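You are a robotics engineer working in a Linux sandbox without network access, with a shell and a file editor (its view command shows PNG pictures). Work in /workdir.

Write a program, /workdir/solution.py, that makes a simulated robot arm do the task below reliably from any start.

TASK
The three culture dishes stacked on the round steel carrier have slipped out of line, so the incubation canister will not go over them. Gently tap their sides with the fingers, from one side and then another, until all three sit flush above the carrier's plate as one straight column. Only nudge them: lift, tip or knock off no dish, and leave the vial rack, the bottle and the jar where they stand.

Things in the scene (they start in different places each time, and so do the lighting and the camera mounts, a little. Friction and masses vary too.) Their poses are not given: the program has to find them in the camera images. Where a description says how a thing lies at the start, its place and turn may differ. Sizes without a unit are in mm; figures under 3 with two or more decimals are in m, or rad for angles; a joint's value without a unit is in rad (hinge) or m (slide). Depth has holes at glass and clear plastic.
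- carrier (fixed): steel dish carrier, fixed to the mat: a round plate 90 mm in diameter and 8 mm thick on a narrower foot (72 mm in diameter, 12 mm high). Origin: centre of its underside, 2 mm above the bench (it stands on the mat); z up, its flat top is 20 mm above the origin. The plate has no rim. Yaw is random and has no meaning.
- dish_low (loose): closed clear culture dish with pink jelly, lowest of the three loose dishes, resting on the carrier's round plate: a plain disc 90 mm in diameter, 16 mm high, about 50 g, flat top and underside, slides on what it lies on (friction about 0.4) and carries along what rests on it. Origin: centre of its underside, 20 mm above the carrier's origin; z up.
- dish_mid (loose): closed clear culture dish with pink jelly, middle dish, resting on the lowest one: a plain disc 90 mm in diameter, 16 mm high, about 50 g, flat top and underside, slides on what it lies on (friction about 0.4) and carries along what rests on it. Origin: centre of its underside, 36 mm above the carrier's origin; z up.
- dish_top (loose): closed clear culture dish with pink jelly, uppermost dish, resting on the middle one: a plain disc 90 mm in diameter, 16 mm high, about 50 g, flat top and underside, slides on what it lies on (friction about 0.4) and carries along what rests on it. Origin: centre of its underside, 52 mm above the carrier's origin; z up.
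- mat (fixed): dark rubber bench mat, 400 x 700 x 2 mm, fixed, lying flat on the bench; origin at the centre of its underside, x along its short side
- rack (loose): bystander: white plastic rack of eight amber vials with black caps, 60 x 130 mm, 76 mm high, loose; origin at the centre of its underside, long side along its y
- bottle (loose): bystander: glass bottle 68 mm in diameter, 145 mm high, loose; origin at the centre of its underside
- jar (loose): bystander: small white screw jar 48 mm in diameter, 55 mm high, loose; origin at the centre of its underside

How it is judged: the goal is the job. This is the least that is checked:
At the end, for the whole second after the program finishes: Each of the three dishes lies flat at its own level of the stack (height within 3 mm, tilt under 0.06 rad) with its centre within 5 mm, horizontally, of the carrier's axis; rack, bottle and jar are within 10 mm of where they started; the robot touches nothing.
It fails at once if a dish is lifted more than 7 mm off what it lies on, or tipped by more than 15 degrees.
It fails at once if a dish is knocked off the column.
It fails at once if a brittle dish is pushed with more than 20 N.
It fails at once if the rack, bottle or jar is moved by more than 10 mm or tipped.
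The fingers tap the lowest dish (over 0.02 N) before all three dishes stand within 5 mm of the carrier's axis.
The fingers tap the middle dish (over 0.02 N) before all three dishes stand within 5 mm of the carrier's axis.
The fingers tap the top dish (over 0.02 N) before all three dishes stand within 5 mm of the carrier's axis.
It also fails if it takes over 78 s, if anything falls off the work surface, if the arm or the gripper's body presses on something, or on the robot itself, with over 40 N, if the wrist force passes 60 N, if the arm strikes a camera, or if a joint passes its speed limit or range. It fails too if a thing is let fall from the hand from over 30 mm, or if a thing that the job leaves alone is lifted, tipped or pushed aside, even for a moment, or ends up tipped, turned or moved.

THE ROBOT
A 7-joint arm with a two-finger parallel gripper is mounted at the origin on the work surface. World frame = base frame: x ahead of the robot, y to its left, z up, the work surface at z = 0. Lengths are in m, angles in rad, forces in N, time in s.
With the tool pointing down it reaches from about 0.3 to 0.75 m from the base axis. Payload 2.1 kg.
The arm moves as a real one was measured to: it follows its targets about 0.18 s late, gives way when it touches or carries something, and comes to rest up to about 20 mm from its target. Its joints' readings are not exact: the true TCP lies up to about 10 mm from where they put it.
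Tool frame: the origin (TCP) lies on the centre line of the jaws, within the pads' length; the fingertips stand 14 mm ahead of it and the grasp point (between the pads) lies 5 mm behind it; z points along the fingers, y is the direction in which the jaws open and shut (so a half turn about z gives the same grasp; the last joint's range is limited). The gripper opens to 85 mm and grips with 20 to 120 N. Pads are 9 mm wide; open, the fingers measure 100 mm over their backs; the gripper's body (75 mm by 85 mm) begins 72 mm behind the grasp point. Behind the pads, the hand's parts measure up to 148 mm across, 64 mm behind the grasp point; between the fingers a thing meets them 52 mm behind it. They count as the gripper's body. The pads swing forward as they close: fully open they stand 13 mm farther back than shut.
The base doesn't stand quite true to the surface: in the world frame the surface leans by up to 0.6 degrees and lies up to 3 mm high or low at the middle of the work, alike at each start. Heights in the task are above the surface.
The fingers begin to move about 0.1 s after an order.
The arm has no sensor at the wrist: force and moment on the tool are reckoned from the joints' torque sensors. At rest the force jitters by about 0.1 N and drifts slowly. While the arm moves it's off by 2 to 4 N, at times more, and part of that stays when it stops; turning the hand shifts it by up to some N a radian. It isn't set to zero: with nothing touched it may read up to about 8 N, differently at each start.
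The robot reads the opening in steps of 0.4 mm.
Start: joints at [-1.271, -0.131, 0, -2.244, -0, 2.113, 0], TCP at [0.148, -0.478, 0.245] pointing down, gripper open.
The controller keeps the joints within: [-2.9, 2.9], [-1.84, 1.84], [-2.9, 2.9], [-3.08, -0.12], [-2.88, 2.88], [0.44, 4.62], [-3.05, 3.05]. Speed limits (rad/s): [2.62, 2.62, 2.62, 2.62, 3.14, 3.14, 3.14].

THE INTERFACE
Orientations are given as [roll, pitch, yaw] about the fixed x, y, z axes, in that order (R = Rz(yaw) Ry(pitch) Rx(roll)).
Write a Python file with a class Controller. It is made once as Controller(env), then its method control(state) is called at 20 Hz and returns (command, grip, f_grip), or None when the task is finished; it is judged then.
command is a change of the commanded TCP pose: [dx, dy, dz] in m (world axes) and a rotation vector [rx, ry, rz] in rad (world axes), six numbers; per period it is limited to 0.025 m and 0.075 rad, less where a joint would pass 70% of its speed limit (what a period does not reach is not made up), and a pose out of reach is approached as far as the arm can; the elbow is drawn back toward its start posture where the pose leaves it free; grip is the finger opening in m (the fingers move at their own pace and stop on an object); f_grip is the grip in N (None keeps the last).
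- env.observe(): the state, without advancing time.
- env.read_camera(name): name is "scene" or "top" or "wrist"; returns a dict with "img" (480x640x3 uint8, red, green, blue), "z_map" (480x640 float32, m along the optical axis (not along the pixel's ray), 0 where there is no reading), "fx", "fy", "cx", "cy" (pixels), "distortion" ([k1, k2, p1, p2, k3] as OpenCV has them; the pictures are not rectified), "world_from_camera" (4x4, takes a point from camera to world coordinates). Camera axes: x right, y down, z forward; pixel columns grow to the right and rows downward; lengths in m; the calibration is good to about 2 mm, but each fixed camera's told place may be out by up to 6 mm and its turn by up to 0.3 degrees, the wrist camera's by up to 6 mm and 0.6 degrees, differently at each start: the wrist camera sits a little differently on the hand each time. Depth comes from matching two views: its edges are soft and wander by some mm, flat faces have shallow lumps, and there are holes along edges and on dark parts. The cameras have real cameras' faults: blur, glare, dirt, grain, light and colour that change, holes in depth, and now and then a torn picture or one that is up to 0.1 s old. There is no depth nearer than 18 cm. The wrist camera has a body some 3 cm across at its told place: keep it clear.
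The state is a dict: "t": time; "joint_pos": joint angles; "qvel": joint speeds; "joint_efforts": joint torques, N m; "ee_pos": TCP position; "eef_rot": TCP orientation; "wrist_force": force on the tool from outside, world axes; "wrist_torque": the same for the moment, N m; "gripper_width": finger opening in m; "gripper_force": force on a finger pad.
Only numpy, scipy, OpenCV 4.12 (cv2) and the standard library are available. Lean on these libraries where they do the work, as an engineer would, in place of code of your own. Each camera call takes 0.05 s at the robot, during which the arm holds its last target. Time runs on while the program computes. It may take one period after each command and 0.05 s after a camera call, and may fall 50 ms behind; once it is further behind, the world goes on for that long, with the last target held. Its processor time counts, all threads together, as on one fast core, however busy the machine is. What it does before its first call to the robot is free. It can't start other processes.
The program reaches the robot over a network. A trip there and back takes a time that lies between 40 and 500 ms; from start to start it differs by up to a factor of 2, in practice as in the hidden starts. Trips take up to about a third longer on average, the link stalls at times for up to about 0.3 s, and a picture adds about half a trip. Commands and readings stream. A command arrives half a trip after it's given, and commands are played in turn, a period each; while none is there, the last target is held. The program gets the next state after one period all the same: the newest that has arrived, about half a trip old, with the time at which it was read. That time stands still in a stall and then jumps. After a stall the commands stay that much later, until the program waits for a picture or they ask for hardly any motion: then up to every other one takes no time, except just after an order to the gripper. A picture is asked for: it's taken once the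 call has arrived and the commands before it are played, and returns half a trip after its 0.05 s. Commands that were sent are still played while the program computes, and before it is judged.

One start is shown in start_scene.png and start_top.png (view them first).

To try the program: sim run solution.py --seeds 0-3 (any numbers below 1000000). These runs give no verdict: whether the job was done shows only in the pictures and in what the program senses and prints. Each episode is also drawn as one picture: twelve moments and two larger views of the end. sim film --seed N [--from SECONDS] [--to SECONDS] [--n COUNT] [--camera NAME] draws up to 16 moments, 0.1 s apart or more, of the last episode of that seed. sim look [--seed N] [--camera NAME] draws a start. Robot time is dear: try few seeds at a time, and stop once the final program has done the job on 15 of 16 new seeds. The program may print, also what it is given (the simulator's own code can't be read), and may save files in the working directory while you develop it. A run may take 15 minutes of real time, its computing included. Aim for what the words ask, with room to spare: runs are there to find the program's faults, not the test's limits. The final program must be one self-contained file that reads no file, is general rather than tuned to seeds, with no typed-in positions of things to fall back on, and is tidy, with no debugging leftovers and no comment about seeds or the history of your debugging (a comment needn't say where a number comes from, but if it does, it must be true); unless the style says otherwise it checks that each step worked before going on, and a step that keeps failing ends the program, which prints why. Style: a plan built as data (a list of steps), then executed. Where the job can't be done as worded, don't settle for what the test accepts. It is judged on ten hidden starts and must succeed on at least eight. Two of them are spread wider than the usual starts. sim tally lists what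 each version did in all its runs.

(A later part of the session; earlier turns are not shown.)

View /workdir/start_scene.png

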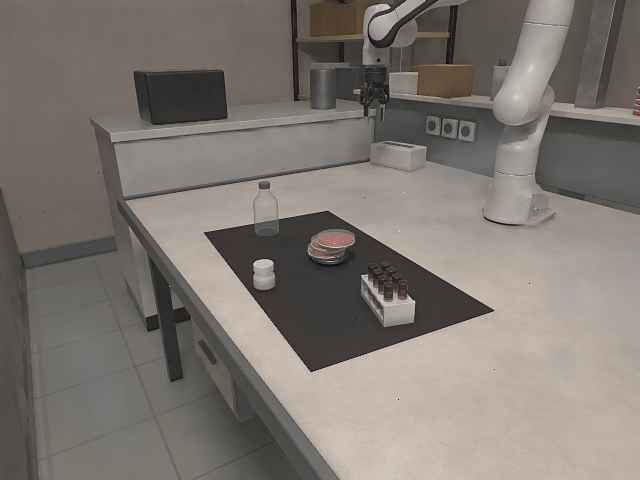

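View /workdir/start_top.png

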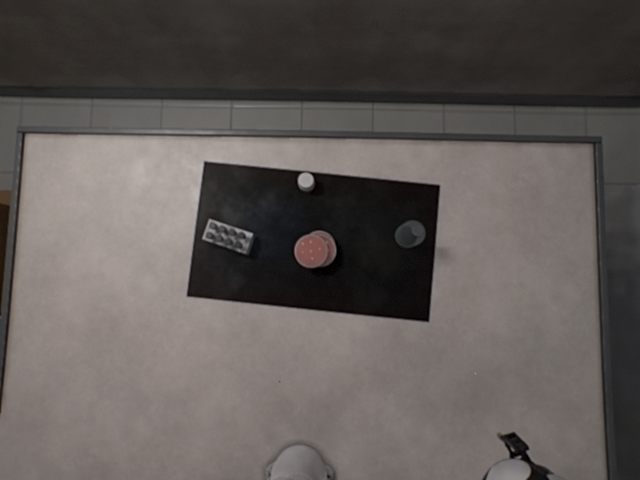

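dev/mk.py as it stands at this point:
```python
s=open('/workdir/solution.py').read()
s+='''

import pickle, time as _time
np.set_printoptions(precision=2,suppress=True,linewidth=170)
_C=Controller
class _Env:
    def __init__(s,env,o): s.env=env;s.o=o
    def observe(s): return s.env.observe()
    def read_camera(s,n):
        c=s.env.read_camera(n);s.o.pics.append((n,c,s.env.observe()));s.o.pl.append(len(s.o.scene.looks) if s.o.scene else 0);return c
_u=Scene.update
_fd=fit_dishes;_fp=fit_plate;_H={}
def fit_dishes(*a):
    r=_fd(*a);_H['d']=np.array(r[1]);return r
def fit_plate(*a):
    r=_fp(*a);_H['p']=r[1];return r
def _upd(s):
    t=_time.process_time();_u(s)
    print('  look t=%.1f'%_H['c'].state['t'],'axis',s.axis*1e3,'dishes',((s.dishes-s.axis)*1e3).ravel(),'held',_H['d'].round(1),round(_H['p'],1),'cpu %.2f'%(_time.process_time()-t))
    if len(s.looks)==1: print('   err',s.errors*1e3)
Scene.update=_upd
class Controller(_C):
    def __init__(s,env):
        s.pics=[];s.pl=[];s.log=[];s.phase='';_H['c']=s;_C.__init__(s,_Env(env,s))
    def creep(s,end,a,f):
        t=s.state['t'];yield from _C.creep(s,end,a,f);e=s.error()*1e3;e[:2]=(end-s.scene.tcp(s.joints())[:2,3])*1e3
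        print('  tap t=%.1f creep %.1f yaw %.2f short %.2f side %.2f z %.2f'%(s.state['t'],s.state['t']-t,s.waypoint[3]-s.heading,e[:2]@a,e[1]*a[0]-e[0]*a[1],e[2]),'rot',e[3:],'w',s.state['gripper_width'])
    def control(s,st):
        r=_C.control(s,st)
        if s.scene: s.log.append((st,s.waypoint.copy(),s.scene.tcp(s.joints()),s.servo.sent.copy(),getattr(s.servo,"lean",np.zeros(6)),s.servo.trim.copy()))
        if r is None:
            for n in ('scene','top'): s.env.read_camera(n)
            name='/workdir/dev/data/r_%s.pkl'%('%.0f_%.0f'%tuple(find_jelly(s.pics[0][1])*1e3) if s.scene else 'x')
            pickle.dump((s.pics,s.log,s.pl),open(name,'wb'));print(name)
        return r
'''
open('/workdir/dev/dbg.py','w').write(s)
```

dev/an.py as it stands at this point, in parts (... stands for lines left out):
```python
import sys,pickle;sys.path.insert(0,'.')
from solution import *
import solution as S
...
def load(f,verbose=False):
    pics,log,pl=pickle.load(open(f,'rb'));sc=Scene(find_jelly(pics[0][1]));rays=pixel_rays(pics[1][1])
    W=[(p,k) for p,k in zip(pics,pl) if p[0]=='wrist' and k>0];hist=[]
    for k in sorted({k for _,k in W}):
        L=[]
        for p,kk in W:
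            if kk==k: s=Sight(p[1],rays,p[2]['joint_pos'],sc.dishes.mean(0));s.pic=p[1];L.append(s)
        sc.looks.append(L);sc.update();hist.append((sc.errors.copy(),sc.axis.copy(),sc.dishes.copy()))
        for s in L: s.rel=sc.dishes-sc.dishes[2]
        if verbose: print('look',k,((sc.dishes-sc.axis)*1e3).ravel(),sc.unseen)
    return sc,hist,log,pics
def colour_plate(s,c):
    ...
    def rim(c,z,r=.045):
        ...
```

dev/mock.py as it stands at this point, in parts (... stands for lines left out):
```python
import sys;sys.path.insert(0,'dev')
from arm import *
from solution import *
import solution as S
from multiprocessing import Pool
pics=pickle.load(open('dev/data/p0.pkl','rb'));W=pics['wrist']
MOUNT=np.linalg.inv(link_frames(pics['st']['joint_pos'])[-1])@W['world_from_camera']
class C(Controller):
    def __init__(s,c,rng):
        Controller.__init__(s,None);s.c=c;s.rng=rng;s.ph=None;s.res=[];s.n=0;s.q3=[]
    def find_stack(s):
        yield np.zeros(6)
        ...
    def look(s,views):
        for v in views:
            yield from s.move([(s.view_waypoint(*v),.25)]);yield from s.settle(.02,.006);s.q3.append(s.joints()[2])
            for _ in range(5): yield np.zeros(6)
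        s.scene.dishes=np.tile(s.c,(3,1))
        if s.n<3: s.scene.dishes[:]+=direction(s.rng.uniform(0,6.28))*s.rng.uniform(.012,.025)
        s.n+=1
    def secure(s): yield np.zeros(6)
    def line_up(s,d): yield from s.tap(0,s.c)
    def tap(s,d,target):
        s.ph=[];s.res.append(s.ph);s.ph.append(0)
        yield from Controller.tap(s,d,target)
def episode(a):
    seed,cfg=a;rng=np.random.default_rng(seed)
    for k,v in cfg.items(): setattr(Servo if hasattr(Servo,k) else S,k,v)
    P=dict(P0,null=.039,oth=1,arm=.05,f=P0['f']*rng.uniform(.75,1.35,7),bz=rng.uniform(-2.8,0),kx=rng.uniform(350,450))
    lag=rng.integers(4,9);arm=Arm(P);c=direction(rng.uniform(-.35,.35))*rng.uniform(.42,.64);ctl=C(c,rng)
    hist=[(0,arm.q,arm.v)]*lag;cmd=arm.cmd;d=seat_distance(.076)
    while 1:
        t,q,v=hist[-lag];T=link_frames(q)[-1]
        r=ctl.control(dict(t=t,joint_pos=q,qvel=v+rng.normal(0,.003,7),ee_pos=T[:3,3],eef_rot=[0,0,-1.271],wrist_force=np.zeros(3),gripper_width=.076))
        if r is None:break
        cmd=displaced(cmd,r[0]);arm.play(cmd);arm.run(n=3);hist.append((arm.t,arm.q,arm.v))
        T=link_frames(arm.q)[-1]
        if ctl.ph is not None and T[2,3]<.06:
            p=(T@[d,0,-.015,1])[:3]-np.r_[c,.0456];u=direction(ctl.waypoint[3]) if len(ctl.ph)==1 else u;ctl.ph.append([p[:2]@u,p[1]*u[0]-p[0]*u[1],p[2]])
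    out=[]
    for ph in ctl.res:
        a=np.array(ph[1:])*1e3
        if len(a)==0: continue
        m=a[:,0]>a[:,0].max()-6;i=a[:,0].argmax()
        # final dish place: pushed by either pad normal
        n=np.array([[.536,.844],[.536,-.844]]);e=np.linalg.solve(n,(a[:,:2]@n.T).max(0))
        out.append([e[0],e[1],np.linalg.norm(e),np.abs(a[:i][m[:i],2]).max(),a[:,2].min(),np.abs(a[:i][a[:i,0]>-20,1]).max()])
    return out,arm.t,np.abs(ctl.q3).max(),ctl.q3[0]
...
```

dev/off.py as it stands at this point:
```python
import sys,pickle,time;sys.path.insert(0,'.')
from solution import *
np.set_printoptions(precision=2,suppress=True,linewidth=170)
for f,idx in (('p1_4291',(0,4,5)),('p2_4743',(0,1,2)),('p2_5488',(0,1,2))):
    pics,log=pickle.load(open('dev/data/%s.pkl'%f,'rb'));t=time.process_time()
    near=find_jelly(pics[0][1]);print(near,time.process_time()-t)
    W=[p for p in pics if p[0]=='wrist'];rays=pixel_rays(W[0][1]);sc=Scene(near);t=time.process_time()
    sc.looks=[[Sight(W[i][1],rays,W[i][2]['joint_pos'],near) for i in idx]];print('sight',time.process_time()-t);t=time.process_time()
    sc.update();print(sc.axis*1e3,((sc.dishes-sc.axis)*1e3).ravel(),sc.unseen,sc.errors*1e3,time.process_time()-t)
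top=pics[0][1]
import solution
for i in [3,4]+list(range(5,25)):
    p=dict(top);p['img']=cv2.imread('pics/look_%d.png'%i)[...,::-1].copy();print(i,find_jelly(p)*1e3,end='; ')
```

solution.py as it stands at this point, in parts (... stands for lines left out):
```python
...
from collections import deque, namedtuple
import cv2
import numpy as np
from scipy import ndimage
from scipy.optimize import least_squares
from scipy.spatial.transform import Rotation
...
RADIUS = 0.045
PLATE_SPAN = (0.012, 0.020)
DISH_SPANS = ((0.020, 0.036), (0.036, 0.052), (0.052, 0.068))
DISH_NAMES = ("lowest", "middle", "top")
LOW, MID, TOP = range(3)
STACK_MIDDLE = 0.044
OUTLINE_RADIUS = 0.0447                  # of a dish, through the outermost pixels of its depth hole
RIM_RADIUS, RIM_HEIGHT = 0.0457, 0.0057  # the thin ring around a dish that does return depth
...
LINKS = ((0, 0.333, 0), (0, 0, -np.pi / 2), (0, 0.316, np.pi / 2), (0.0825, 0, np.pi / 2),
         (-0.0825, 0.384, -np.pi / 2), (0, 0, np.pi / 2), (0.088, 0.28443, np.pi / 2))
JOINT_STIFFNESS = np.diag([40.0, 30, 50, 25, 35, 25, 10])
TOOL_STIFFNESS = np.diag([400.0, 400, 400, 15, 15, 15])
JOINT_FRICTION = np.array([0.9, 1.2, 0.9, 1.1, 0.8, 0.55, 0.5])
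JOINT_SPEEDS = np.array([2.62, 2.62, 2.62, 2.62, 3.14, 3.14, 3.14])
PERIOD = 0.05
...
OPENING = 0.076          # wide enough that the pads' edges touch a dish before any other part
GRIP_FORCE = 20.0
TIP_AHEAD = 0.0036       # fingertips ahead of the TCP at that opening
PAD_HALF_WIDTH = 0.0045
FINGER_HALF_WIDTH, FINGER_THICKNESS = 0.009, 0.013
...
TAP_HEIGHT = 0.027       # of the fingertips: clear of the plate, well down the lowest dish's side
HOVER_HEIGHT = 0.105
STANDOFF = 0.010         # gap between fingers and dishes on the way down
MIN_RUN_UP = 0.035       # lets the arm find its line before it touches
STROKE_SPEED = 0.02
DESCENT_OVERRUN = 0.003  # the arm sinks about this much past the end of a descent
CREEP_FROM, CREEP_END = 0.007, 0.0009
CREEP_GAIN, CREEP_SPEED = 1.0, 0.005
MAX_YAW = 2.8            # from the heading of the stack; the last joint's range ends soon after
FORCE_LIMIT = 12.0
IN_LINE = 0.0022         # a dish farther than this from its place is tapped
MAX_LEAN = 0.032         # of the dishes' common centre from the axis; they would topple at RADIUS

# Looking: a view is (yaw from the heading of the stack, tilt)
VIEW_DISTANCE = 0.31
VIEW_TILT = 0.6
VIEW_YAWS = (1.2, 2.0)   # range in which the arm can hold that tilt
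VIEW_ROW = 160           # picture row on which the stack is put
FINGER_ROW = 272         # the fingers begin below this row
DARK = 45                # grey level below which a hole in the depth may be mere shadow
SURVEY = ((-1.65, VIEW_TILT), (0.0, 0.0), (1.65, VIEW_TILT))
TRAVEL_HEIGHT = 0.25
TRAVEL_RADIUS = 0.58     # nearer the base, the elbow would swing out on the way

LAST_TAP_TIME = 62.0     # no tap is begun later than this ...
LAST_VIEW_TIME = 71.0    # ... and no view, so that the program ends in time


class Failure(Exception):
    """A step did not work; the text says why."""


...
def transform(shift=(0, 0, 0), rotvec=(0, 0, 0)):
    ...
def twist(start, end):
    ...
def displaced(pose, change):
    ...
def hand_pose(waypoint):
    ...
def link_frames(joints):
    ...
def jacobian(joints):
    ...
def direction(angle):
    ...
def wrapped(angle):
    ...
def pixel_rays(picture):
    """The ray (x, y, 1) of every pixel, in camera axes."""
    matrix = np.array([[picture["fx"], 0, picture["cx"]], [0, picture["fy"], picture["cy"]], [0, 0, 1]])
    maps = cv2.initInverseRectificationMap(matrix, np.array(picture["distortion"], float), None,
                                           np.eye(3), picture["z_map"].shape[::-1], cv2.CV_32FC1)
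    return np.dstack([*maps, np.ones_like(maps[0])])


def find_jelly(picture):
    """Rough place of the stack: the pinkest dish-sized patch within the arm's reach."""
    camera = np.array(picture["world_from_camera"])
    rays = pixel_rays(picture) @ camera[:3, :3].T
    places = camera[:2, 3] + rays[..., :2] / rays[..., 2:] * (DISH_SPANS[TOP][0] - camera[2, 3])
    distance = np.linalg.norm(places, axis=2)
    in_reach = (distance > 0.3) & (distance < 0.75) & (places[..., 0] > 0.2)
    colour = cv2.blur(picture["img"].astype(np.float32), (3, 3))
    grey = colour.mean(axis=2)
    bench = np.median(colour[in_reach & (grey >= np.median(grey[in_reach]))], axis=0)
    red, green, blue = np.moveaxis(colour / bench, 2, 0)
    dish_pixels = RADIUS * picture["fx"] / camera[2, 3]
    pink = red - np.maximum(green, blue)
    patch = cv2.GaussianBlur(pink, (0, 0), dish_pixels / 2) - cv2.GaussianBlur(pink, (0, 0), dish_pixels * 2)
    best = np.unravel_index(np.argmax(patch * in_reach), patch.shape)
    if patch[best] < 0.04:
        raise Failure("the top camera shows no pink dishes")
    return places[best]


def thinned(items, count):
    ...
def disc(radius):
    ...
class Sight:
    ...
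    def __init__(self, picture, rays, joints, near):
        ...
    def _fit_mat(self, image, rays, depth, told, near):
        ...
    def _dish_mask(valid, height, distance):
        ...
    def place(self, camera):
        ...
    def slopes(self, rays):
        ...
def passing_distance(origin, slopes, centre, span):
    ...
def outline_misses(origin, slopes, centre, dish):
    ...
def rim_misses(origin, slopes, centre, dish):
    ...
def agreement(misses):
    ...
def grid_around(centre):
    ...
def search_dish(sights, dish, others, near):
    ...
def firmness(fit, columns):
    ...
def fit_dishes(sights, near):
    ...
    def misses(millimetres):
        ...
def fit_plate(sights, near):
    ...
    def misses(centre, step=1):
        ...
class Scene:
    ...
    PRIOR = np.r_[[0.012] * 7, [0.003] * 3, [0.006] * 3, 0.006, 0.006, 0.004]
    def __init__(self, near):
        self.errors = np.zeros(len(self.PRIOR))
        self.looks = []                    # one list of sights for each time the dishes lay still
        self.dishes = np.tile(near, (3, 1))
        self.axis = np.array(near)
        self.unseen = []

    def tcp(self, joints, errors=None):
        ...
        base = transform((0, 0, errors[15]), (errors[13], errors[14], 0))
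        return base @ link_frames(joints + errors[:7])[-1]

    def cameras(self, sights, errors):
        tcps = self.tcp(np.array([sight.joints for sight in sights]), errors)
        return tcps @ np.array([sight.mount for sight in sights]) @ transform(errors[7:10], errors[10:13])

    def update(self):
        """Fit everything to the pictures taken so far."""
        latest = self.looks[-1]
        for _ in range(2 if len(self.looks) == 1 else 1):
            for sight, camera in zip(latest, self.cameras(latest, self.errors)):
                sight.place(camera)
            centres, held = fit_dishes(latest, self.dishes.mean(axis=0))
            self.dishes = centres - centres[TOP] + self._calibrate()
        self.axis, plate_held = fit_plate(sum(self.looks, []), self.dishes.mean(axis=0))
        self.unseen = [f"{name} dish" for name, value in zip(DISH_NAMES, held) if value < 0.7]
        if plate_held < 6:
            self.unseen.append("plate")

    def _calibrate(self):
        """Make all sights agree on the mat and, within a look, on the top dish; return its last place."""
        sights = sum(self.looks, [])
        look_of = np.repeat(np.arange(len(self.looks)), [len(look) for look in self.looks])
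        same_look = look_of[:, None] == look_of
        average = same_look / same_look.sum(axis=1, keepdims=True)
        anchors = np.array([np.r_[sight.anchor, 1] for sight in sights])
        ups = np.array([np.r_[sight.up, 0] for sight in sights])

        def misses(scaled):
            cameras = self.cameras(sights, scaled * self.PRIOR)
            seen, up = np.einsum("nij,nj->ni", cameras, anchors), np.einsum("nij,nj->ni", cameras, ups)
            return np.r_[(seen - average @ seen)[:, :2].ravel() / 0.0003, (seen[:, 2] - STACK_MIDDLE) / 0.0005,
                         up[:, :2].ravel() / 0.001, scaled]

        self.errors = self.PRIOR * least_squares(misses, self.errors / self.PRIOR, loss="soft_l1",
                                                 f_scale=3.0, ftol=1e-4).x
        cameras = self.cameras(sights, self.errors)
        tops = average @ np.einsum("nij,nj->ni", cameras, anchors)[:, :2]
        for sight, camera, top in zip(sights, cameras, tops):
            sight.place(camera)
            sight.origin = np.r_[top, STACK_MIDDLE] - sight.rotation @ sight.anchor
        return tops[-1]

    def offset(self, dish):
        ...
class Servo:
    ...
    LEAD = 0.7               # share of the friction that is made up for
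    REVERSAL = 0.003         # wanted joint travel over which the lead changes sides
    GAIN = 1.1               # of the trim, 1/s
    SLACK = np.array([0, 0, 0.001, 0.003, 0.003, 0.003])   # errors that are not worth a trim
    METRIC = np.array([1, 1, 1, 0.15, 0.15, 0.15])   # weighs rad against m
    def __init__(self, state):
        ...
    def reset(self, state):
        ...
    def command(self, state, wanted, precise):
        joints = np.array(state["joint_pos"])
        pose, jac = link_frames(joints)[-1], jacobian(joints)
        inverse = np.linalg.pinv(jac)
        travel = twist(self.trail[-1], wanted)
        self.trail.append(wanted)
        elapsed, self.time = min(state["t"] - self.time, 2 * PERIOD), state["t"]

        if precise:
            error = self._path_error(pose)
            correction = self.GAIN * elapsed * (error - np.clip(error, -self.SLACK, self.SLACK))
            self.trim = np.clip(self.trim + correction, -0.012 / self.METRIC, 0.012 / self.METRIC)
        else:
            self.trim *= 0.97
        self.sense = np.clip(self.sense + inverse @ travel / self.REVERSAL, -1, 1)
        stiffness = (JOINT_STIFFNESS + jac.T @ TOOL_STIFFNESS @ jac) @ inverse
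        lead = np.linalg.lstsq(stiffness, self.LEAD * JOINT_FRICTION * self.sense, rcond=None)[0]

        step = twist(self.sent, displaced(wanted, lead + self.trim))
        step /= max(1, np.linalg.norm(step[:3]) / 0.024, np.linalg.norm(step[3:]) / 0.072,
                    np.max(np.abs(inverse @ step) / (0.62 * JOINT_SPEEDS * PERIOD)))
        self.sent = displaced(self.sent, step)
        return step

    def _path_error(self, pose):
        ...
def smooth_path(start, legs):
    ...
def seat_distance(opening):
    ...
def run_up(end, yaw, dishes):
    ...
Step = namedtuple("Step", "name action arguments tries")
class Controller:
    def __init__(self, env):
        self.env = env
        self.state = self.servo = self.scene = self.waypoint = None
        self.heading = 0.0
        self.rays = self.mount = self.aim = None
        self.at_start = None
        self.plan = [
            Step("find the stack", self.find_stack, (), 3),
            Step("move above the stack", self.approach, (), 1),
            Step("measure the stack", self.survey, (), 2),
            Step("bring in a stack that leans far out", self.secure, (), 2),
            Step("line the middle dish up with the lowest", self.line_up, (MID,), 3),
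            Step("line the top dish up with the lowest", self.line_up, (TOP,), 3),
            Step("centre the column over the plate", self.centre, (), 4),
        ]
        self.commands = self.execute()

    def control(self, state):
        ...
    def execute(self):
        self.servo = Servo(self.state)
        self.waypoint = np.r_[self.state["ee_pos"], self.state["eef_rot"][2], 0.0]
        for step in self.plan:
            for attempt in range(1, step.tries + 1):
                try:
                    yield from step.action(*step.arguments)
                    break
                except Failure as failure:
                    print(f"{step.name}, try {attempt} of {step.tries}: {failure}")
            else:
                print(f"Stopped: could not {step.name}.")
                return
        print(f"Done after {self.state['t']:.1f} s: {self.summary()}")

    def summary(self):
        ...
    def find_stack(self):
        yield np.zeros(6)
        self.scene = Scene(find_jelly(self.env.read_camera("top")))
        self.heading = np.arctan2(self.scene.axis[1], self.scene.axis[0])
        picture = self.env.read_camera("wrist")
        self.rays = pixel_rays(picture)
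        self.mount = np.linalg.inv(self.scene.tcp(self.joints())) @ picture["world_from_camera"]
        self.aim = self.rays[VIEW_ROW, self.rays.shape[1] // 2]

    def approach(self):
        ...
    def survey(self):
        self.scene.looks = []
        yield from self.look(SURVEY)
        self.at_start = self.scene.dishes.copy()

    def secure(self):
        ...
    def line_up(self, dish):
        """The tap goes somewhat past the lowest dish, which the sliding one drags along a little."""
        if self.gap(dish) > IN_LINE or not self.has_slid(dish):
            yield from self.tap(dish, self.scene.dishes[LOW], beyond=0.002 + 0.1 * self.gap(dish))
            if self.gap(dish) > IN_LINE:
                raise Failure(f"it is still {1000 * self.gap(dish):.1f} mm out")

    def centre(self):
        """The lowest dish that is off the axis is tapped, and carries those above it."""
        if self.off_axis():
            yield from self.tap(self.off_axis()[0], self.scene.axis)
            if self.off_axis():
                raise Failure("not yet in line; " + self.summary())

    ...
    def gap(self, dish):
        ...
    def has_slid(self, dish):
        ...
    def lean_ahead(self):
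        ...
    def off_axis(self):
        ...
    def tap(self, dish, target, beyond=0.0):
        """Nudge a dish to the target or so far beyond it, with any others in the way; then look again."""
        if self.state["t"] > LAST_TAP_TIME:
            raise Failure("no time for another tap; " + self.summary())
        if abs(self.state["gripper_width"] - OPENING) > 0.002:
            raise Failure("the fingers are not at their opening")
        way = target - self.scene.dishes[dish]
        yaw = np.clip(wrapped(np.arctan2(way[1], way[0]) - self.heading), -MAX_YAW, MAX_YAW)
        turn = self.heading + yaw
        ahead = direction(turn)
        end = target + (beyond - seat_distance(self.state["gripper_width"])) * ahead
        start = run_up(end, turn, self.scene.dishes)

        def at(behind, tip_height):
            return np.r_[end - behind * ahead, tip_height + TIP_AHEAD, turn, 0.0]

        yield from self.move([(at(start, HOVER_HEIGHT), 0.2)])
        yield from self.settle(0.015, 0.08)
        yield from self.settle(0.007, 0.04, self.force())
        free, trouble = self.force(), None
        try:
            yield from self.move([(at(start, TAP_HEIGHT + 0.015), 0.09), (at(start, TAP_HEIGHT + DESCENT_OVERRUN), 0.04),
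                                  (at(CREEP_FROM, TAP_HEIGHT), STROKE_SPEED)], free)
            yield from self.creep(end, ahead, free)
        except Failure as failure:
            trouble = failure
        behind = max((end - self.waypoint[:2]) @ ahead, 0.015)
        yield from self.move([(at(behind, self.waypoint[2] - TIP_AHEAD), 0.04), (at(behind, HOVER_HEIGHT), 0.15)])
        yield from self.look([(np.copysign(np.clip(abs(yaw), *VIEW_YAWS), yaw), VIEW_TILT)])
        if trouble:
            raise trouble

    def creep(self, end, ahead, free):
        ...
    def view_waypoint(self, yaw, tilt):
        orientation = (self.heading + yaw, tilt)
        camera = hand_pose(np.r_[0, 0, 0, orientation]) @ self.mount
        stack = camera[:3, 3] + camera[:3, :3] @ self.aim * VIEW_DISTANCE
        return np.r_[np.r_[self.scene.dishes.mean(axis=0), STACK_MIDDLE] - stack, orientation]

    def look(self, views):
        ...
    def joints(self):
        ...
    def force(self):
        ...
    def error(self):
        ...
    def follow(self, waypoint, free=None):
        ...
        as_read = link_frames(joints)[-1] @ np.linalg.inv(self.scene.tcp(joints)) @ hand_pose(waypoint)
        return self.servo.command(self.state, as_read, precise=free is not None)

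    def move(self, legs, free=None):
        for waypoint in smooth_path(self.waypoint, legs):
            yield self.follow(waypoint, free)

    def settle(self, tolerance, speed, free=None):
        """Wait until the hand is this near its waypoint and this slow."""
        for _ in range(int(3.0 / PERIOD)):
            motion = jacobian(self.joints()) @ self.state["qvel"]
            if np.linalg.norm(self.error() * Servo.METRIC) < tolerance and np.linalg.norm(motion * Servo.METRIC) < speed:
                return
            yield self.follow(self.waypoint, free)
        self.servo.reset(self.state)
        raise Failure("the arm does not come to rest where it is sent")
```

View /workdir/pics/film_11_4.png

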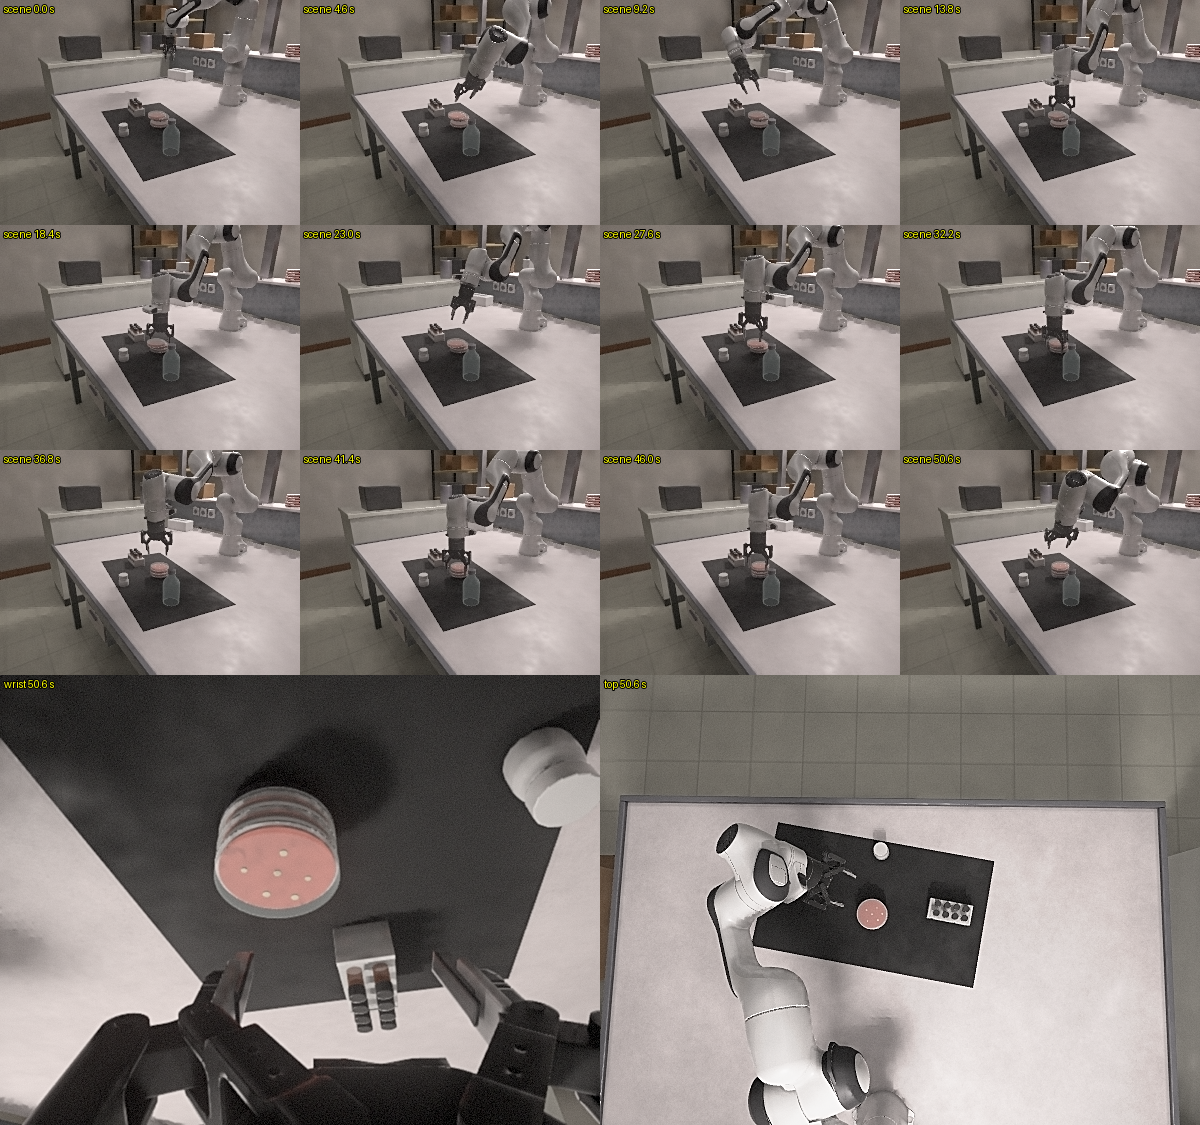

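```bash
cd /workdir; python3 - <<'E'
s=open('solution.py').read()
def rep(a,b):
    global s
    assert s.count(a)==1,(s.count(a),a); s=s.replace(a,b)
rep('''        step /= max(1, np.linalg.norm(step[:3]) / 0.024, np.linalg.norm(step[3:]) / 0.072,
                    np.max(np.abs(inverse @ step) / (0.62 * JOINT_SPEEDS * PERIOD)))
        self.sent = displaced(self.sent, step)
        return step
''','''        step /= max(1, self._strain(step, joints))
        self.sent = displaced(self.sent, step)
        return step

    def _strain(self, step, joints):
        """A step's size as a share of what the robot takes whole; it would drop any excess."""
        for _ in range(3):
            joints = joints + np.linalg.pinv(jacobian(joints)) @ twist(link_frames(joints)[-1], self.sent)
        joint_step = np.linalg.pinv(jacobian(joints)) @ step
        return max(np.linalg.norm(step[:3]) / 0.024, np.linalg.norm(step[3:]) / 0.072,
                   np.max(np.abs(joint_step) / (0.6 * JOINT_SPEEDS * PERIOD)))
''')
rep('''        yield from self.move([(at(start, HOVER_HEIGHT), 0.2)])
''','''        yield from self.travel(at(start, HOVER_HEIGHT))
''')
rep('''        free, trouble = self.force(), None
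''','''        free, trouble = self.force(), None
        self.outdated = True
''')
rep('''            yield from self.move([(at(start, TAP_HEIGHT + 0.015), 0.09), (at(start, TAP_HEIGHT + DESCENT_OVERRUN), 0.04),
''','''            yield from self.move([(at(start, TAP_HEIGHT + 0.015), 0.09),
                                  (at(start, TAP_HEIGHT + DESCENT_OVERRUN), 0.04),
''')
rep('''        yield from self.look([(np.copysign(np.clip(abs(yaw), *VIEW_YAWS), yaw), VIEW_TILT)])
''','''        yield from self.look([self.nearest_view()])
''')
a=s.index('    def look(');b=s.index('    # Moving\n',a)
s=s[:a]+'''    def nearest_view(self):
        """The slanting view that is nearest to the side the hand is on."""
        yaw = self.waypoint[3] - self.heading
        return np.copysign(np.clip(abs(yaw), *VIEW_YAWS), yaw), VIEW_TILT

    def look(self, views):
        """Measure the stack from these views, and from further ones while a part stays hidden."""
        yaw = views[-1][0]
        spare = [[(yaw, 0.0)], [(-np.copysign(VIEW_YAWS[0], yaw), VIEW_TILT)]]
        sights = []
        for group in [views] + spare:
            for view in group:
                sights.append((yield from self.photograph(view)))
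            hidden = self.scene.update(sights)
            if not hidden:
                self.scene.looks.append(sights)
                self.outdated = False
                return
        raise Failure("cannot see enough of the " + " and the ".join(hidden))

    def photograph(self, view):
        if self.state["t"] > LAST_VIEW_TIME:
            raise Failure("no time for another view")
        yield from self.travel(self.view_waypoint(*view))
        yield from self.settle(0.02, 0.006)
        picture = self.env.read_camera("wrist")
        return Sight(picture, self.rays, self.env.observe()["joint_pos"], self.scene.dishes.mean(axis=0))

'''+s[b:]
a=s.index('    def settle(')
s=s[:a]+'''    def travel(self, end):
        """Move above the stack.  In a long turn the hand is upright, which spares the wrist joints."""
        turn = abs(end[3] - self.waypoint[3])
        legs = [(end, 0.25)]
        if turn > 1.5:
            upright = [self.waypoint + (end - self.waypoint) * share for share in (0.7 / turn, 1 - 0.7 / turn)]
            legs = [(np.r_[waypoint[:4], 0.0], 0.25) for waypoint in upright] + legs
        yield from self.move(legs)

    def settle(self, tolerance, speed, free=None):
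        """Wait until the hand is this near its waypoint and this slow."""
        stopped_short = 0
        for _ in range(int(4.0 / PERIOD)):
            motion = jacobian(self.joints()) @ self.state["qvel"]
            if np.linalg.norm(motion * Servo.METRIC) < speed:
                if np.linalg.norm(self.error() * Servo.METRIC) < tolerance:
                    return
                stopped_short += 1
                if stopped_short == 20:
                    self.servo.reset(self.state)
            yield self.follow(self.waypoint, free)
        raise Failure("the arm does not come to rest where it is sent")
'''
rep('''        self.at_start = None
''','''        self.at_start = None               # the dishes' first places
        self.outdated = False              # whether they may have moved since the last good look
''')
rep('''                try:
                    yield from step.action''','''                try:
                    if self.outdated:
                        yield from self.look([self.nearest_view()])
                    yield from step.action''')
rep("        self.scene.looks = []\n        yield from self.look(SURVEY)","        yield from self.look(SURVEY)")
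rep("        self.unseen = []\n","")
a=s.index('    def update(');b=s.index("        same_look = ")
s=s[:a]+'''    def update(self, latest):
        """Fit everything to a new look and the earlier ones; return the parts that are seen too poorly."""
        looks = self.looks + [latest]
        for _ in range(1 if self.looks else 2):
            for sight, camera in zip(latest, self.cameras(latest, self.errors)):
                sight.place(camera)
            centres, held = fit_dishes(latest, self.dishes.mean(axis=0))
            self.dishes = centres - centres[TOP] + self._calibrate(looks)
        self.axis, plate_held = fit_plate(sum(looks, []), self.dishes.mean(axis=0))
        hidden = [f"{name} dish" for name, value in zip(DISH_NAMES, held) if value < MIN_DISH_FIRMNESS]
        return hidden + ["plate"] * bool(plate_held < MIN_PLATE_FIRMNESS)

    def _calibrate(self, looks):
        """Make all sights agree on the mat and, within a look, on the top dish; return its last place."""
        sights = sum(looks, [])
        look_of = np.repeat(np.arange(len(looks)), [len(look) for look in looks])
'''+s[b:]
rep("SURVEY = (","MIN_DISH_FIRMNESS, MIN_PLATE_FIRMNESS = 1.5, 4.0\nSURVEY = (")
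rep("LAST_TAP_TIME = 62.0","LAST_TAP_TIME = 61.0")
rep("LAST_VIEW_TIME = 71.0","LAST_VIEW_TIME = 70.0")
open('solution.py','w').write(s)

s=open('dev/mk.py').read()
rep("def _upd(s):","def _upd(s,L):");rep("_u(s)\n","r=_u(s,L)\n");rep("if len(s.looks)==1: print('   err',s.errors*1e3)","if not s.looks: print('   err',s.errors*1e3)\n    return r")
rep("len(s.o.scene.looks) if s.o.scene else 0","len(s.o.scene.looks)+1 if len(s.o.pics)>2 and s.o.scene else 0")
open('dev/mk.py','w').write(s)
s=open('dev/an.py').read()
rep("sc.looks.append(L);sc.update();","sc.unseen=sc.update(L);sc.looks.append(L);")
open('dev/an.py','w').write(s)
s=open('dev/arm.py').read()
rep("        s.cmd=cmd\n","        s.cmd=cmd;old=s.qd.copy()\n")
rep("    def run(s","""        k=np.max(np.abs(s.qd-old)/(.7*.05*S.JOINT_SPEEDS));s.k=max(getattr(s,'k',0),k)
        if k>1: s.qd=old+(s.qd-old)/k
        s.qd=np.clip(s.qd,[-2.9,-1.84,-2.9,-3.08,-2.88,.44,-3.05],[2.9,1.84,2.9,-.12,2.88,4.62,3.05]);s.cmd=link_frames(s.qd)[-1]
    def run(s""")
open('dev/arm.py','w').write(s)
s=open('dev/mock.py').read()
rep("yield from s.move([(s.view_waypoint(*v),.25)])","yield from s.travel(s.view_waypoint(*v))")
rep("        s.n+=1\n","        s.n+=1;s.outdated=False\n")
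rep("cmd=displaced(cmd,r[0])","cmd=displaced(arm.cmd,r[0])")
rep("rng.uniform(.42,.64)","RR[seed%len(RR)]");rep("def episode","RR=[.37,.40,.45,.5,.55,.6,.64,.68]\ndef episode");rep("rng.uniform(-.35,.35)","rng.uniform(-.5,.5)")
rep("    out=[]\n","    out=[];Q=np.array([h[1] for h in hist]);np.set_printoptions(precision=2,suppress=True,linewidth=200);print('r',RR[seed%len(RR)],'t %.1f'%arm.t,'clip %.2f'%arm.k,Q.min(0),Q.max(0))\n")
open('dev/mock.py','w').write(s)
E
export OMP_NUM_THREADS=1 OPENBLAS_NUM_THREADS=1; time python3 dev/mock.py "[{}]" | grep -v Done | sort
python3 - <<'E'
import pickle,cv2,re
src=open('solution.py').read().replace("    if patch[best] < 0.04","    o=patch*in_reach*(np.linalg.norm(places-places[best],axis=2)>.1);print(round(float(patch[best]),2),round(float(o.max()),2),end=' | ')\n    if patch[best] < 0.04")
g={};exec(src,g);top=pickle.load(open('dev/data/p0.pkl','rb'))['top']
for i in range(3,25):
    p=dict(top);p['img']=cv2.imread('pics/look_%d.png'%i)[...,::-1].copy();g['find_jelly'](p)
E
```

```text
Stopped: could not centre the column over the plate.
Stopped: could not line the middle dish up with the lowest.
Stopped: could not line the middle dish up with the lowest.
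Stopped: could not line the top dish up with the lowest.
centre the column over the plate, try 1 of 4: the arm does not come to rest where it is sent
centre the column over the plate, try 2 of 4: the arm does not come to rest where it is sent
centre the column over the plate, try 3 of 4: the arm does not come to rest where it is sent
centre the column over the plate, try 4 of 4: the arm does not come to rest where it is sent
line the middle dish up with the lowest, try 1 of 3: the arm does not come to rest where it is sent
line the middle dish up with the lowest, try 1 of 3: the arm does not come to rest where it is sent
line the middle dish up with the lowest, try 2 of 3: the arm does not come to rest where it is sent
line the middle dish up with the lowest, try 2 of 3: the arm does not come to rest where it is sent
line the middle dish up with the lowest, try 3 of 3: the arm does not come to rest where it is sent
line the middle dish up with the lowest, try 3 of 3: the arm does not come to rest where it is sent
line the top dish up with the lowest, try 1 of 3: the arm does not come to rest where it is sent
line the top dish up with the lowest, try 2 of 3: the arm does not come to rest where it is sent
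line the top dish up with the lowest, try 3 of 3: the arm does not come to rest where it is sent
r 0.37 t 38.0 clip 0.87 [-1.27 -0.7  -0.9  -2.98 -0.48  1.77 -2.6 ] [ 0.13  0.08  0.56 -2.01  0.46  2.82  2.34]
r 0.37 t 38.4 clip 0.87 [-1.27 -0.69 -0.88 -2.96 -0.46  1.77 -2.6 ] [ 0.68  0.07  0.69 -2.01  0.41  2.82  2.31]
r 0.37 t 41.8 clip 0.88 [-1.27 -0.67 -0.88 -2.95 -0.48  1.76 -2.25] [ 0.05  0.11  0.54 -2.    0.37  2.82  2.85]
r 0.4 t 38.3 clip 0.89 [-1.27 -0.41 -0.78 -2.69 -0.52  1.77 -2.85] [ 0.29  0.17  0.57 -2.01  0.44  2.76  2.33]
r 0.4 t 39.3 clip 0.89 [-1.27 -0.54 -0.78 -2.84 -0.56  1.76 -2.59] [ 0.07  0.15  0.53 -2.    0.47  2.8   2.34]
r 0.4 t 40.2 clip 0.89 [-1.27 -0.55 -0.76 -2.92 -0.52  1.78 -2.56] [ 0.55  0.11  0.8  -2.02  0.44  2.82  2.33]
r 0.45 t 39.7 clip 0.88 [-1.27 -0.37 -0.5  -2.7  -0.59  1.73 -2.54] [ 0.11  0.28  0.47 -1.92  0.62  2.75  2.88]
r 0.45 t 40.1 clip 0.89 [-1.27 -0.42 -0.48 -2.88 -0.63  1.9  -2.35] [ 0.26  0.14  0.81 -2.01  0.63  2.78  2.36]
r 0.45 t 40.1 clip 0.89 [-1.27 -0.52 -0.77 -2.86 -0.64  1.89 -2.34] [ 0.69  0.13  0.58 -2.01  0.63  2.78  2.35]
r 0.5 t 41.8 clip 0.88 [-1.27 -0.2  -0.35 -2.57 -0.66  1.68 -2.33] [ 0.22  0.41  0.43 -1.7   0.71  2.72  2.84]
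r 0.5 t 43.0 clip 0.87 [-1.27 -0.13 -0.22 -2.43 -0.66  1.68 -2.32] [ 0.8   0.39  0.53 -1.72  0.67  2.67  2.44]
r 0.5 t 43.3 clip 0.88 [-1.27 -0.3  -0.61 -2.71 -0.72  1.76 -2.33] [ 0.28  0.32  0.43 -1.85  0.65  2.73  2.38]
r 0.55 t 41.7 clip 0.88 [-1.27 -0.13 -0.17 -2.45 -0.75  1.8  -2.27] [ 0.58  0.38  0.43 -1.78  0.58  2.65  2.31]
r 0.55 t 42.3 clip 0.88 [-1.27 -0.13 -0.12 -2.44 -0.75  1.63 -2.82] [ 0.67  0.51  0.47 -1.58  0.74  2.67  2.3 ]
r 0.55 t 43.1 clip 0.88 [-1.27 -0.13 -0.17 -2.46 -0.75  1.61 -2.5 ] [-0.12  0.56  0.29 -1.47  0.58  2.68  2.48]
r 0.6 t 39.8 clip 0.87 [-1.27 -0.13 -0.22 -2.24 -0.67  1.53 -2.29] [ 0.2   0.75  0.32 -1.18  0.53  2.49  2.83]
r 0.6 t 41.6 clip 0.89 [-1.27 -0.13 -0.13 -2.39 -0.69  1.76 -2.2 ] [ 0.59  0.48  0.42 -1.63  0.76  2.61  2.25]
r 0.6 t 46.3 clip 0.87 [-1.27 -0.13 -0.2  -2.24 -0.67  1.49 -2.73] [ 0.07  0.75  0.31 -1.15  0.52  2.48  2.39]
r 0.64 t 40.5 clip 0.89 [-1.27 -0.13 -0.16 -2.24 -0.68  1.72 -2.17] [ 0.71  0.6   0.42 -1.44  0.49  2.53  2.18]
r 0.64 t 41.3 clip 0.89 [-1.27 -0.13 -0.16 -2.24 -0.67  1.74 -2.12] [ 0.01  0.6   0.26 -1.44  0.72  2.54  2.16]
r 0.64 t 48.7 clip 1.31 [-1.27 -0.13 -0.2  -2.24 -0.67  0.7  -2.11] [ 0.6   1.86  0.39 -0.15  0.47  2.43  2.89]
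r 0.68 t 33.1 clip 5688.67 [-1.27 -0.13 -0.25 -2.24 -0.64  1.32 -2.05] [ 0.29  1.2   0.35 -0.41  0.41  2.3   2.5 ]
r 0.68 t 35.1 clip 5180.01 [-1.27 -0.13 -0.14 -2.24 -0.63  0.74 -2.69] [ 1.02  1.85  2.31 -0.13  1.33  2.29  2.11]
r 0.68 t 37.9 clip 7145.70 [-1.27 -0.13 -0.11 -2.24 -0.66  1.24 -3.02] [ 0.64  1.22  0.47 -0.36  0.4   2.3   2.11]
0.22 0.01 | 0.1 0.03 | 0.18 0.03 | 0.14 0.01 | 0.23 0.0 | 0.16 0.01 | 0.19 0.01 | 0.19 0.01 | 0.13 0.03 | 0.2 0.01 | 0.21 0.01 | 0.24 0.01 | 0.21 0.01 | 0.19 0.01 | 0.19 0.02 | 0.15 0.01 | 0.17 0.02 | 0.23 0.04 | 0.21 0.02 | 0.26 0.01 | 0.24 0.07 | 0.21 0.0 | 
multiprocessing.pool.RemoteTraceback: 
"""
Traceback (most recent call last):
  File "/workdir/dev/mock.py", line 48, in episode
    out.append([e[0],e[1],np.linalg.norm(e),np.abs(a[:i][m[:i],2]).max(),a[:,2].min(),np.abs(a[:i][a[:i,0]>-20,1]).max()])
                                            ~~~~~~~~~~~~~~~~~~~~~~~~~~^^
ValueError: zero-size array to reduction operation maximum which has no identity
"""

The above exception was the direct cause of the following exception:

Traceback (most recent call last):
  File "/workdir/dev/mock.py", line 54, in <module>
    with Pool(4) as p: R=p.map(episode,[(s,cfg) for s in range(24)])
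                         ~~~~~^^^^^^^^^^^^^^^^^^^^^^^^^^^^^^^^^^^^^^
ValueError: zero-size array to reduction operation maximum which has no identity

real	0m24.944s
user	1m31.413s
sys	0m0.293s
```

```bash
cd /workdir; python3 - <<'E'
s=open('solution.py').read()
def rep(a,b):
    global s
    assert s.count(a)==1,(s.count(a),a); s=s.replace(a,b)
rep("VIEW_YAWS = (1.2, 2.0)   # range in which the arm can hold that tilt\n",
"""MIN_VIEW_YAW = 1.2       # with less, that tilt would fold the arm up
MAX_VIEW_YAW = ((0.55, 0.62, 0.70), (2.0, 1.65, 1.25))  # by the stack's distance; more would stretch it
""")
rep('''        orientation = (self.heading + yaw, tilt)
''','''        if tilt:
            most = np.interp(np.linalg.norm(self.scene.dishes.mean(axis=0)), *MAX_VIEW_YAW)
            yaw = np.copysign(np.clip(abs(yaw), MIN_VIEW_YAW, most), yaw)
        orientation = (self.heading + yaw, tilt)
''')
a=s.index('    def nearest_view(');b=s.index('    def look(')
s=s[:a]+'''    def own_side(self):
        """The slanting view from the side the hand is on."""
        return self.waypoint[3] - self.heading, VIEW_TILT

'''+s[b:]
s=s.replace("self.nearest_view()","self.own_side()")
rep('''        yaw = views[-1][0]
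        spare = [[(yaw, 0.0)], [(-np.copysign(VIEW_YAWS[0], yaw), VIEW_TILT)]]
''','''        yaw = np.copysign(MIN_VIEW_YAW, views[-1][0])
        spare = [[(yaw, 0.0)], [(-yaw, VIEW_TILT)]]
''')
rep("while a part stays hidden","while a dish stays hidden")
rep('''" and the ".join(hidden))''','''" and the ".join(hidden) + " dish")''')
rep('''        self.axis, plate_held = fit_plate(sum(looks, []), self.dishes.mean(axis=0))
        hidden = [f"{name} dish" for name, value in zip(DISH_NAMES, held) if value < MIN_DISH_FIRMNESS]
        return hidden + ["plate"] * bool(plate_held < MIN_PLATE_FIRMNESS)
''','''        plate, plate_held = fit_plate(sum(looks, []), self.dishes.mean(axis=0))
        self.plate_seen = plate_held >= MIN_PLATE_FIRMNESS
        self.axis = plate if self.plate_seen else self.dishes.mean(axis=0)
        return [name for name, value in zip(DISH_NAMES, held) if value < MIN_DISH_FIRMNESS]
''')
rep("return the parts that are seen too poorly","name the dishes that are seen too poorly")
rep("        self.axis = np.array(near)\n","        self.axis = np.array(near)         # of the carrier; the dishes stand in until the plate is seen\n        self.plate_seen = False\n")
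rep('''            Step("centre the column''','''            Step("find the plate", self.find_plate, (), 2),
            Step("centre the column''')
rep('''    def centre(self):''','''    def find_plate(self):
        if not self.scene.plate_seen:
            yield from self.look([(-np.copysign(np.pi / 2, self.own_side()[0]), VIEW_TILT)])
            if not self.scene.plate_seen:
                raise Failure("too little of its edge shows")

    def centre(self):''')
rep("MIN_PLATE_FIRMNESS = 1.5, 4.0","MIN_PLATE_FIRMNESS = 1.5, 8.0")
rep("patch[best] < 0.04","patch[best] < 0.03")
open('solution.py','w').write(s)
s=open('dev/mock.py').read()
rep("s.n+=1;","s.n+=1;s.scene.plate_seen=True;")
open('dev/mock.py','w').write(s)
E
export OMP_NUM_THREADS=1 OPENBLAS_NUM_THREADS=1; python3 dev/mock.py "[{}]" | grep -v Done | sort | grep -v "^r 0.[345]"; python3 dev/mk.py; sim run dev/dbg.py --seeds 6-9
```

```text
CFG {} 72 mean [-0.46  0.    0.59  0.97 -1.97  1.17] sd [0.38 0.23 0.24 0.53 1.39 0.73] max [1.21 0.82 1.22 2.54 4.96 3.46] T 41.2 44.84999999999959 q3 0.8108504709699665 0.5993199491407549
r 0.6 t 37.9 clip 0.88 [-1.27 -0.13 -0.02 -2.33 -0.67  1.78 -2.26] [ 0.1   0.52  0.32 -1.63  0.76  2.6   2.23]
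r 0.6 t 41.6 clip 0.89 [-1.27 -0.13 -0.13 -2.39 -0.69  1.76 -2.2 ] [ 0.59  0.48  0.42 -1.63  0.76  2.61  2.25]
r 0.6 t 44.8 clip 0.89 [-1.27 -0.13 -0.21 -2.24 -0.67  1.72 -2.73] [ 0.09  0.62  0.31 -1.48  0.74  2.56  2.8 ]
r 0.64 t 40.5 clip 0.88 [-1.27 -0.13 -0.17 -2.24 -0.67  1.82 -2.1 ] [ 0.03  0.66  0.27 -1.55  0.58  2.52  2.11]
r 0.64 t 43.6 clip 0.88 [-1.27 -0.13 -0.22 -2.24 -0.71  1.79 -2.11] [ 0.57  0.76  0.4  -1.36  0.56  2.52  2.83]
r 0.64 t 44.1 clip 0.88 [-1.27 -0.13 -0.19 -2.24 -0.71  1.8  -2.07] [ 0.7   0.7   0.42 -1.48  0.73  2.55  2.37]
r 0.68 t 39.0 clip 0.88 [-1.27 -0.13 -0.19 -2.24 -0.74  1.94 -1.92] [ 0.28  0.68  0.32 -1.37  0.68  2.52  1.98]
r 0.68 t 41.9 clip 0.88 [-1.27 -0.13 -0.26 -2.24 -0.74  1.93 -2.82] [ 0.43  0.87  0.36 -1.32  0.69  2.47  1.98]
r 0.68 t 43.3 clip 0.89 [-1.27 -0.13 -0.19 -2.24 -0.76  1.89 -2.49] [ 0.72  0.82  0.43 -1.34  0.66  2.38  2.3 ]
seed 6: ran (44.62 s, 0.89 s of it while the program computed)
  peaks (forces smoothed over 0.04 s; joint_speed as a share of its limit): {'wrist_N': 2.58, 'joint_speed': 0.62}
  printed:
      look t=9.4 axis [551.6  -71.97] dishes [  0.18  19.1    9.14  12.34   1.54 -15.47] held [45.6 38.  95.6] 73.8 cpu 0.31
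       err [  0.     3.72  -0.95   1.73  17.72 -11.07 -11.65  -2.39  -0.71   4.81   3.21   4.4   -1.03  -1.68  -3.41  -8.78]
      tap t=17.9 creep 1.9 yaw 2.64 short 0.82 side -0.47 z 0.25 rot [-3.36  1.12 -8.88] w 0.076125
      look t=21.1 axis [552.04 -70.22] dishes [ -4.92  21.05  -3.96  19.6  -27.34  16.88] held [ 9.3 10.  23.5] 132.8 cpu 0.08
      tap t=28.6 creep 1.6 yaw 0.33 short 0.88 side 0.45 z 1.17 rot [ 3.17  1.85 -4.97] w 0.076125
      look t=31.8 axis [553.28 -68.99] dishes [-0.4  22.17  0.51 20.39 -1.95 21.56] held [12.8  7.2 24.2] 168.6 cpu 0.10
      tap t=39.8 creep 1.5 yaw -1.41 short 0.80 side -0.92 z 0.57 rot [1.6  3.01 3.02] w 0.076125
      look t=42.5 axis [553.32 -69.14] dishes [ 0.82  0.52  1.31 -0.96 -0.45 -1.17] held [19.4  6.4 22.4] 212.2 cpu 0.07
    Done after 42.5 s: from the axis: lowest 1.0 mm, middle 1.6 mm, top 1.3 mm
    /workdir/dev/data/r_552_-80.pkl
seed 7: ran (44.73 s, 0.84 s of it while the program computed)
  peaks (forces smoothed over 0.04 s; joint_speed as a share of its limit): {'wrist_N': 2.92, 'joint_speed': 0.62}
  printed:
      look t=9.4 axis [537.57  -2.42] dishes [ -5.05  14.03 -19.83   0.84   5.31 -14.73] held [30.7 66.4 93.9] 37.6 cpu 0.33
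       err [  0.     2.65   2.15   2.25  17.14 -10.39  -9.03   1.71   0.43   2.37   6.59  -0.2   -2.79  -2.14  -1.31  -7.76]
      tap t=16.6 creep 1.5 yaw 0.76 short 0.88 side 0.56 z 0.89 rot [ 2.65  0.74 -4.62] w 0.076125
      look t=19.6 axis [537.54  -3.9 ] dishes [-1.18 16.31 -2.   17.31 28.91 13.74] held [10.7 10.9 20.9] 102.3 cpu 0.06
      tap t=28.9 creep 2.0 yaw 2.80 short 0.77 side -0.23 z 0.38 rot [ 3.89  3.   -3.22] w 0.076125
      look t=32.1 axis [537.02  -4.13] dishes [-7.32 18.29 -7.86 19.41 -6.73 17.24] held [16.8  2.4 26.8] 166.5 cpu 0.07
      tap t=40.0 creep 1.3 yaw -1.16 short 0.89 side 0.01 z 0.80 rot [6.53 2.56 0.05] w 0.076125
      look t=42.6 axis [536.9   -3.23] dishes [ 0.19  1.15  0.18  0.79  1.77 -1.2 ] held [15.8  6.6 23.6] 190.9 cpu 0.05
    Done after 42.6 s: from the axis: lowest 1.2 mm, middle 0.8 mm, top 2.1 mm
    /workdir/dev/data/r_536_-15.pkl
seed 8: ran (59.41 s, 1.06 s of it while the program computed)
  peaks (forces smoothed over 0.04 s; joint_speed as a share of its limit): {'wrist_N': 2.93, 'joint_speed': 0.61}
  printed:
      look t=10.6 axis [555.43 151.6 ] dishes [  7.06  -6.89   6.52  14.46 -15.71   5.66] held [34.9 53.8 78.4] 38.9 cpu 0.34
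       err [  0.     6.12   1.34   2.76  16.34 -10.34 -18.52   2.06  -1.61   2.11   1.7   -2.03  -5.74  -3.47  -3.7   -7.71]
      tap t=20.8 creep 2.0 yaw -1.82 short 0.39 side 0.15 z 0.23 rot [-3.29 -2.43  3.12] w 0.076125
      look t=24.0 axis [554.68 149.73] dishes [  8.09 -12.11   7.21 -11.2  -11.02 -30.5 ] held [16.   8.4 24.3] 119.9 cpu 0.07
      tap t=32.0 creep 1.3 yaw 0.49 short 0.89 side -0.08 z 0.86 rot [-3.19  2.33 -4.57] w 0.076125
      look t=35.0 axis [555.06 149.66] dishes [11.49 -9.14 10.94 -8.21 10.68 -9.45] held [18.5  4.5 26.8] 143.0 cpu 0.07
      tap t=42.7 creep 2.0 yaw 2.19 short 0.79 side -0.52 z -0.85 rot [ 6.16  3.68 -3.74] w 0.076125
      look t=45.8 axis [554.15 150.22] dishes [-1.2  -0.86 -1.45  0.29 -2.32 -0.33] held [15.6  6.4 25. ] 170.1 cpu 0.06
    centre the column over the plate, try 1 of 4: not yet in line; from the axis: lowest 1.5 mm, middle 1.5 mm, top 2.3 mm
      tap t=53.8 creep 1.6 yaw -0.13 short 0.89 side 0.65 z -0.52 rot [2.11 2.16 0.13] w 0.076125
      look t=57.1 axis [554.38 150.28] dishes [-0.09 -0.77  0.03 -0.04 -0.61 -0.64] held [14.1  7.  26.1] 220.2 cpu 0.06
    Done after 57.1 s: from the axis: lowest 0.8 mm, middle 0.1 mm, top 0.9 mm
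    /workdir/dev/data/r_546_155.pkl
seed 9: ran (60.09 s, 0.92 s of it while the program computed)
  peaks (forces smoothed over 0.04 s; joint_speed as a share of its limit): {'wrist_N': 2.29, 'joint_speed': 0.63}
  printed:
      look t=10.2 axis [508.4   84.11] dishes [ -3.93 -16.68  13.48 -11.7   -8.14   4.38] held [42.9 66.9 79.7] 59.7 cpu 0.33
       err [ -0.     0.46  -2.21  -2.    16.92  -9.9  -14.25  -2.37  -0.82   2.31  -6.42  -0.72  -2.97  -1.99  -2.41  -9.43]
      tap t=20.7 creep 1.9 yaw -2.80 short 0.88 side -0.15 z 0.32 rot [-2.1   1.38  5.2 ] w 0.076125
      look t=24.0 axis [508.56  82.96] dishes [ -8.11 -18.84 -10.17 -23.28 -35.26 -11.52] held [16.2 11.6 22.5] 145.6 cpu 0.07
    line the middle dish up with the lowest, try 1 of 3: it is still 4.9 mm out
      tap t=31.6 creep 0.9 yaw 0.96 short 0.88 side 0.23 z 0.99 rot [-8.56  2.07 -1.19] w 0.076125
      look t=34.5 axis [508.83  85.31] dishes [ -7.59 -16.38  -7.05 -17.48 -16.1    7.34] held [14.   9.4 25.3] 146.1 cpu 0.06
      tap t=43.1 creep 1.4 yaw -1.40 short 0.74 side -0.34 z 0.88 rot [2.47 3.38 3.08] w 0.076125
      look t=45.9 axis [508.97  84.99] dishes [ -6.01 -21.04  -6.02 -21.84  -6.19 -20.76] held [15.8  3.5 24.2] 225.1 cpu 0.07
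      tap t=54.8 creep 2.5 yaw 1.12 short 0.90 side 0.09 z 0.71 rot [-1.04  2.65 -4.14] w 0.076125
      look t=57.6 axis [509.22  85.34] dishes [-0.76 -0.44 -0.8  -0.99 -0.7   0.04] held [15.2  7.8 23. ] 242.0 cpu 0.06
    Done after 57.6 s: from the axis: lowest 0.9 mm, middle 1.3 mm, top 0.7 mm
    /workdir/dev/data/r_509_91.pkl
seed 6 drawn, picture: /workdir/pics/film_15_6.png
seed 7 drawn, picture: /workdir/pics/film_15_7.png
seed 8 drawn, picture: /workdir/pics/film_15_8.png
seed 9 drawn, picture: /workdir/pics/film_15_9.png
4 run
```

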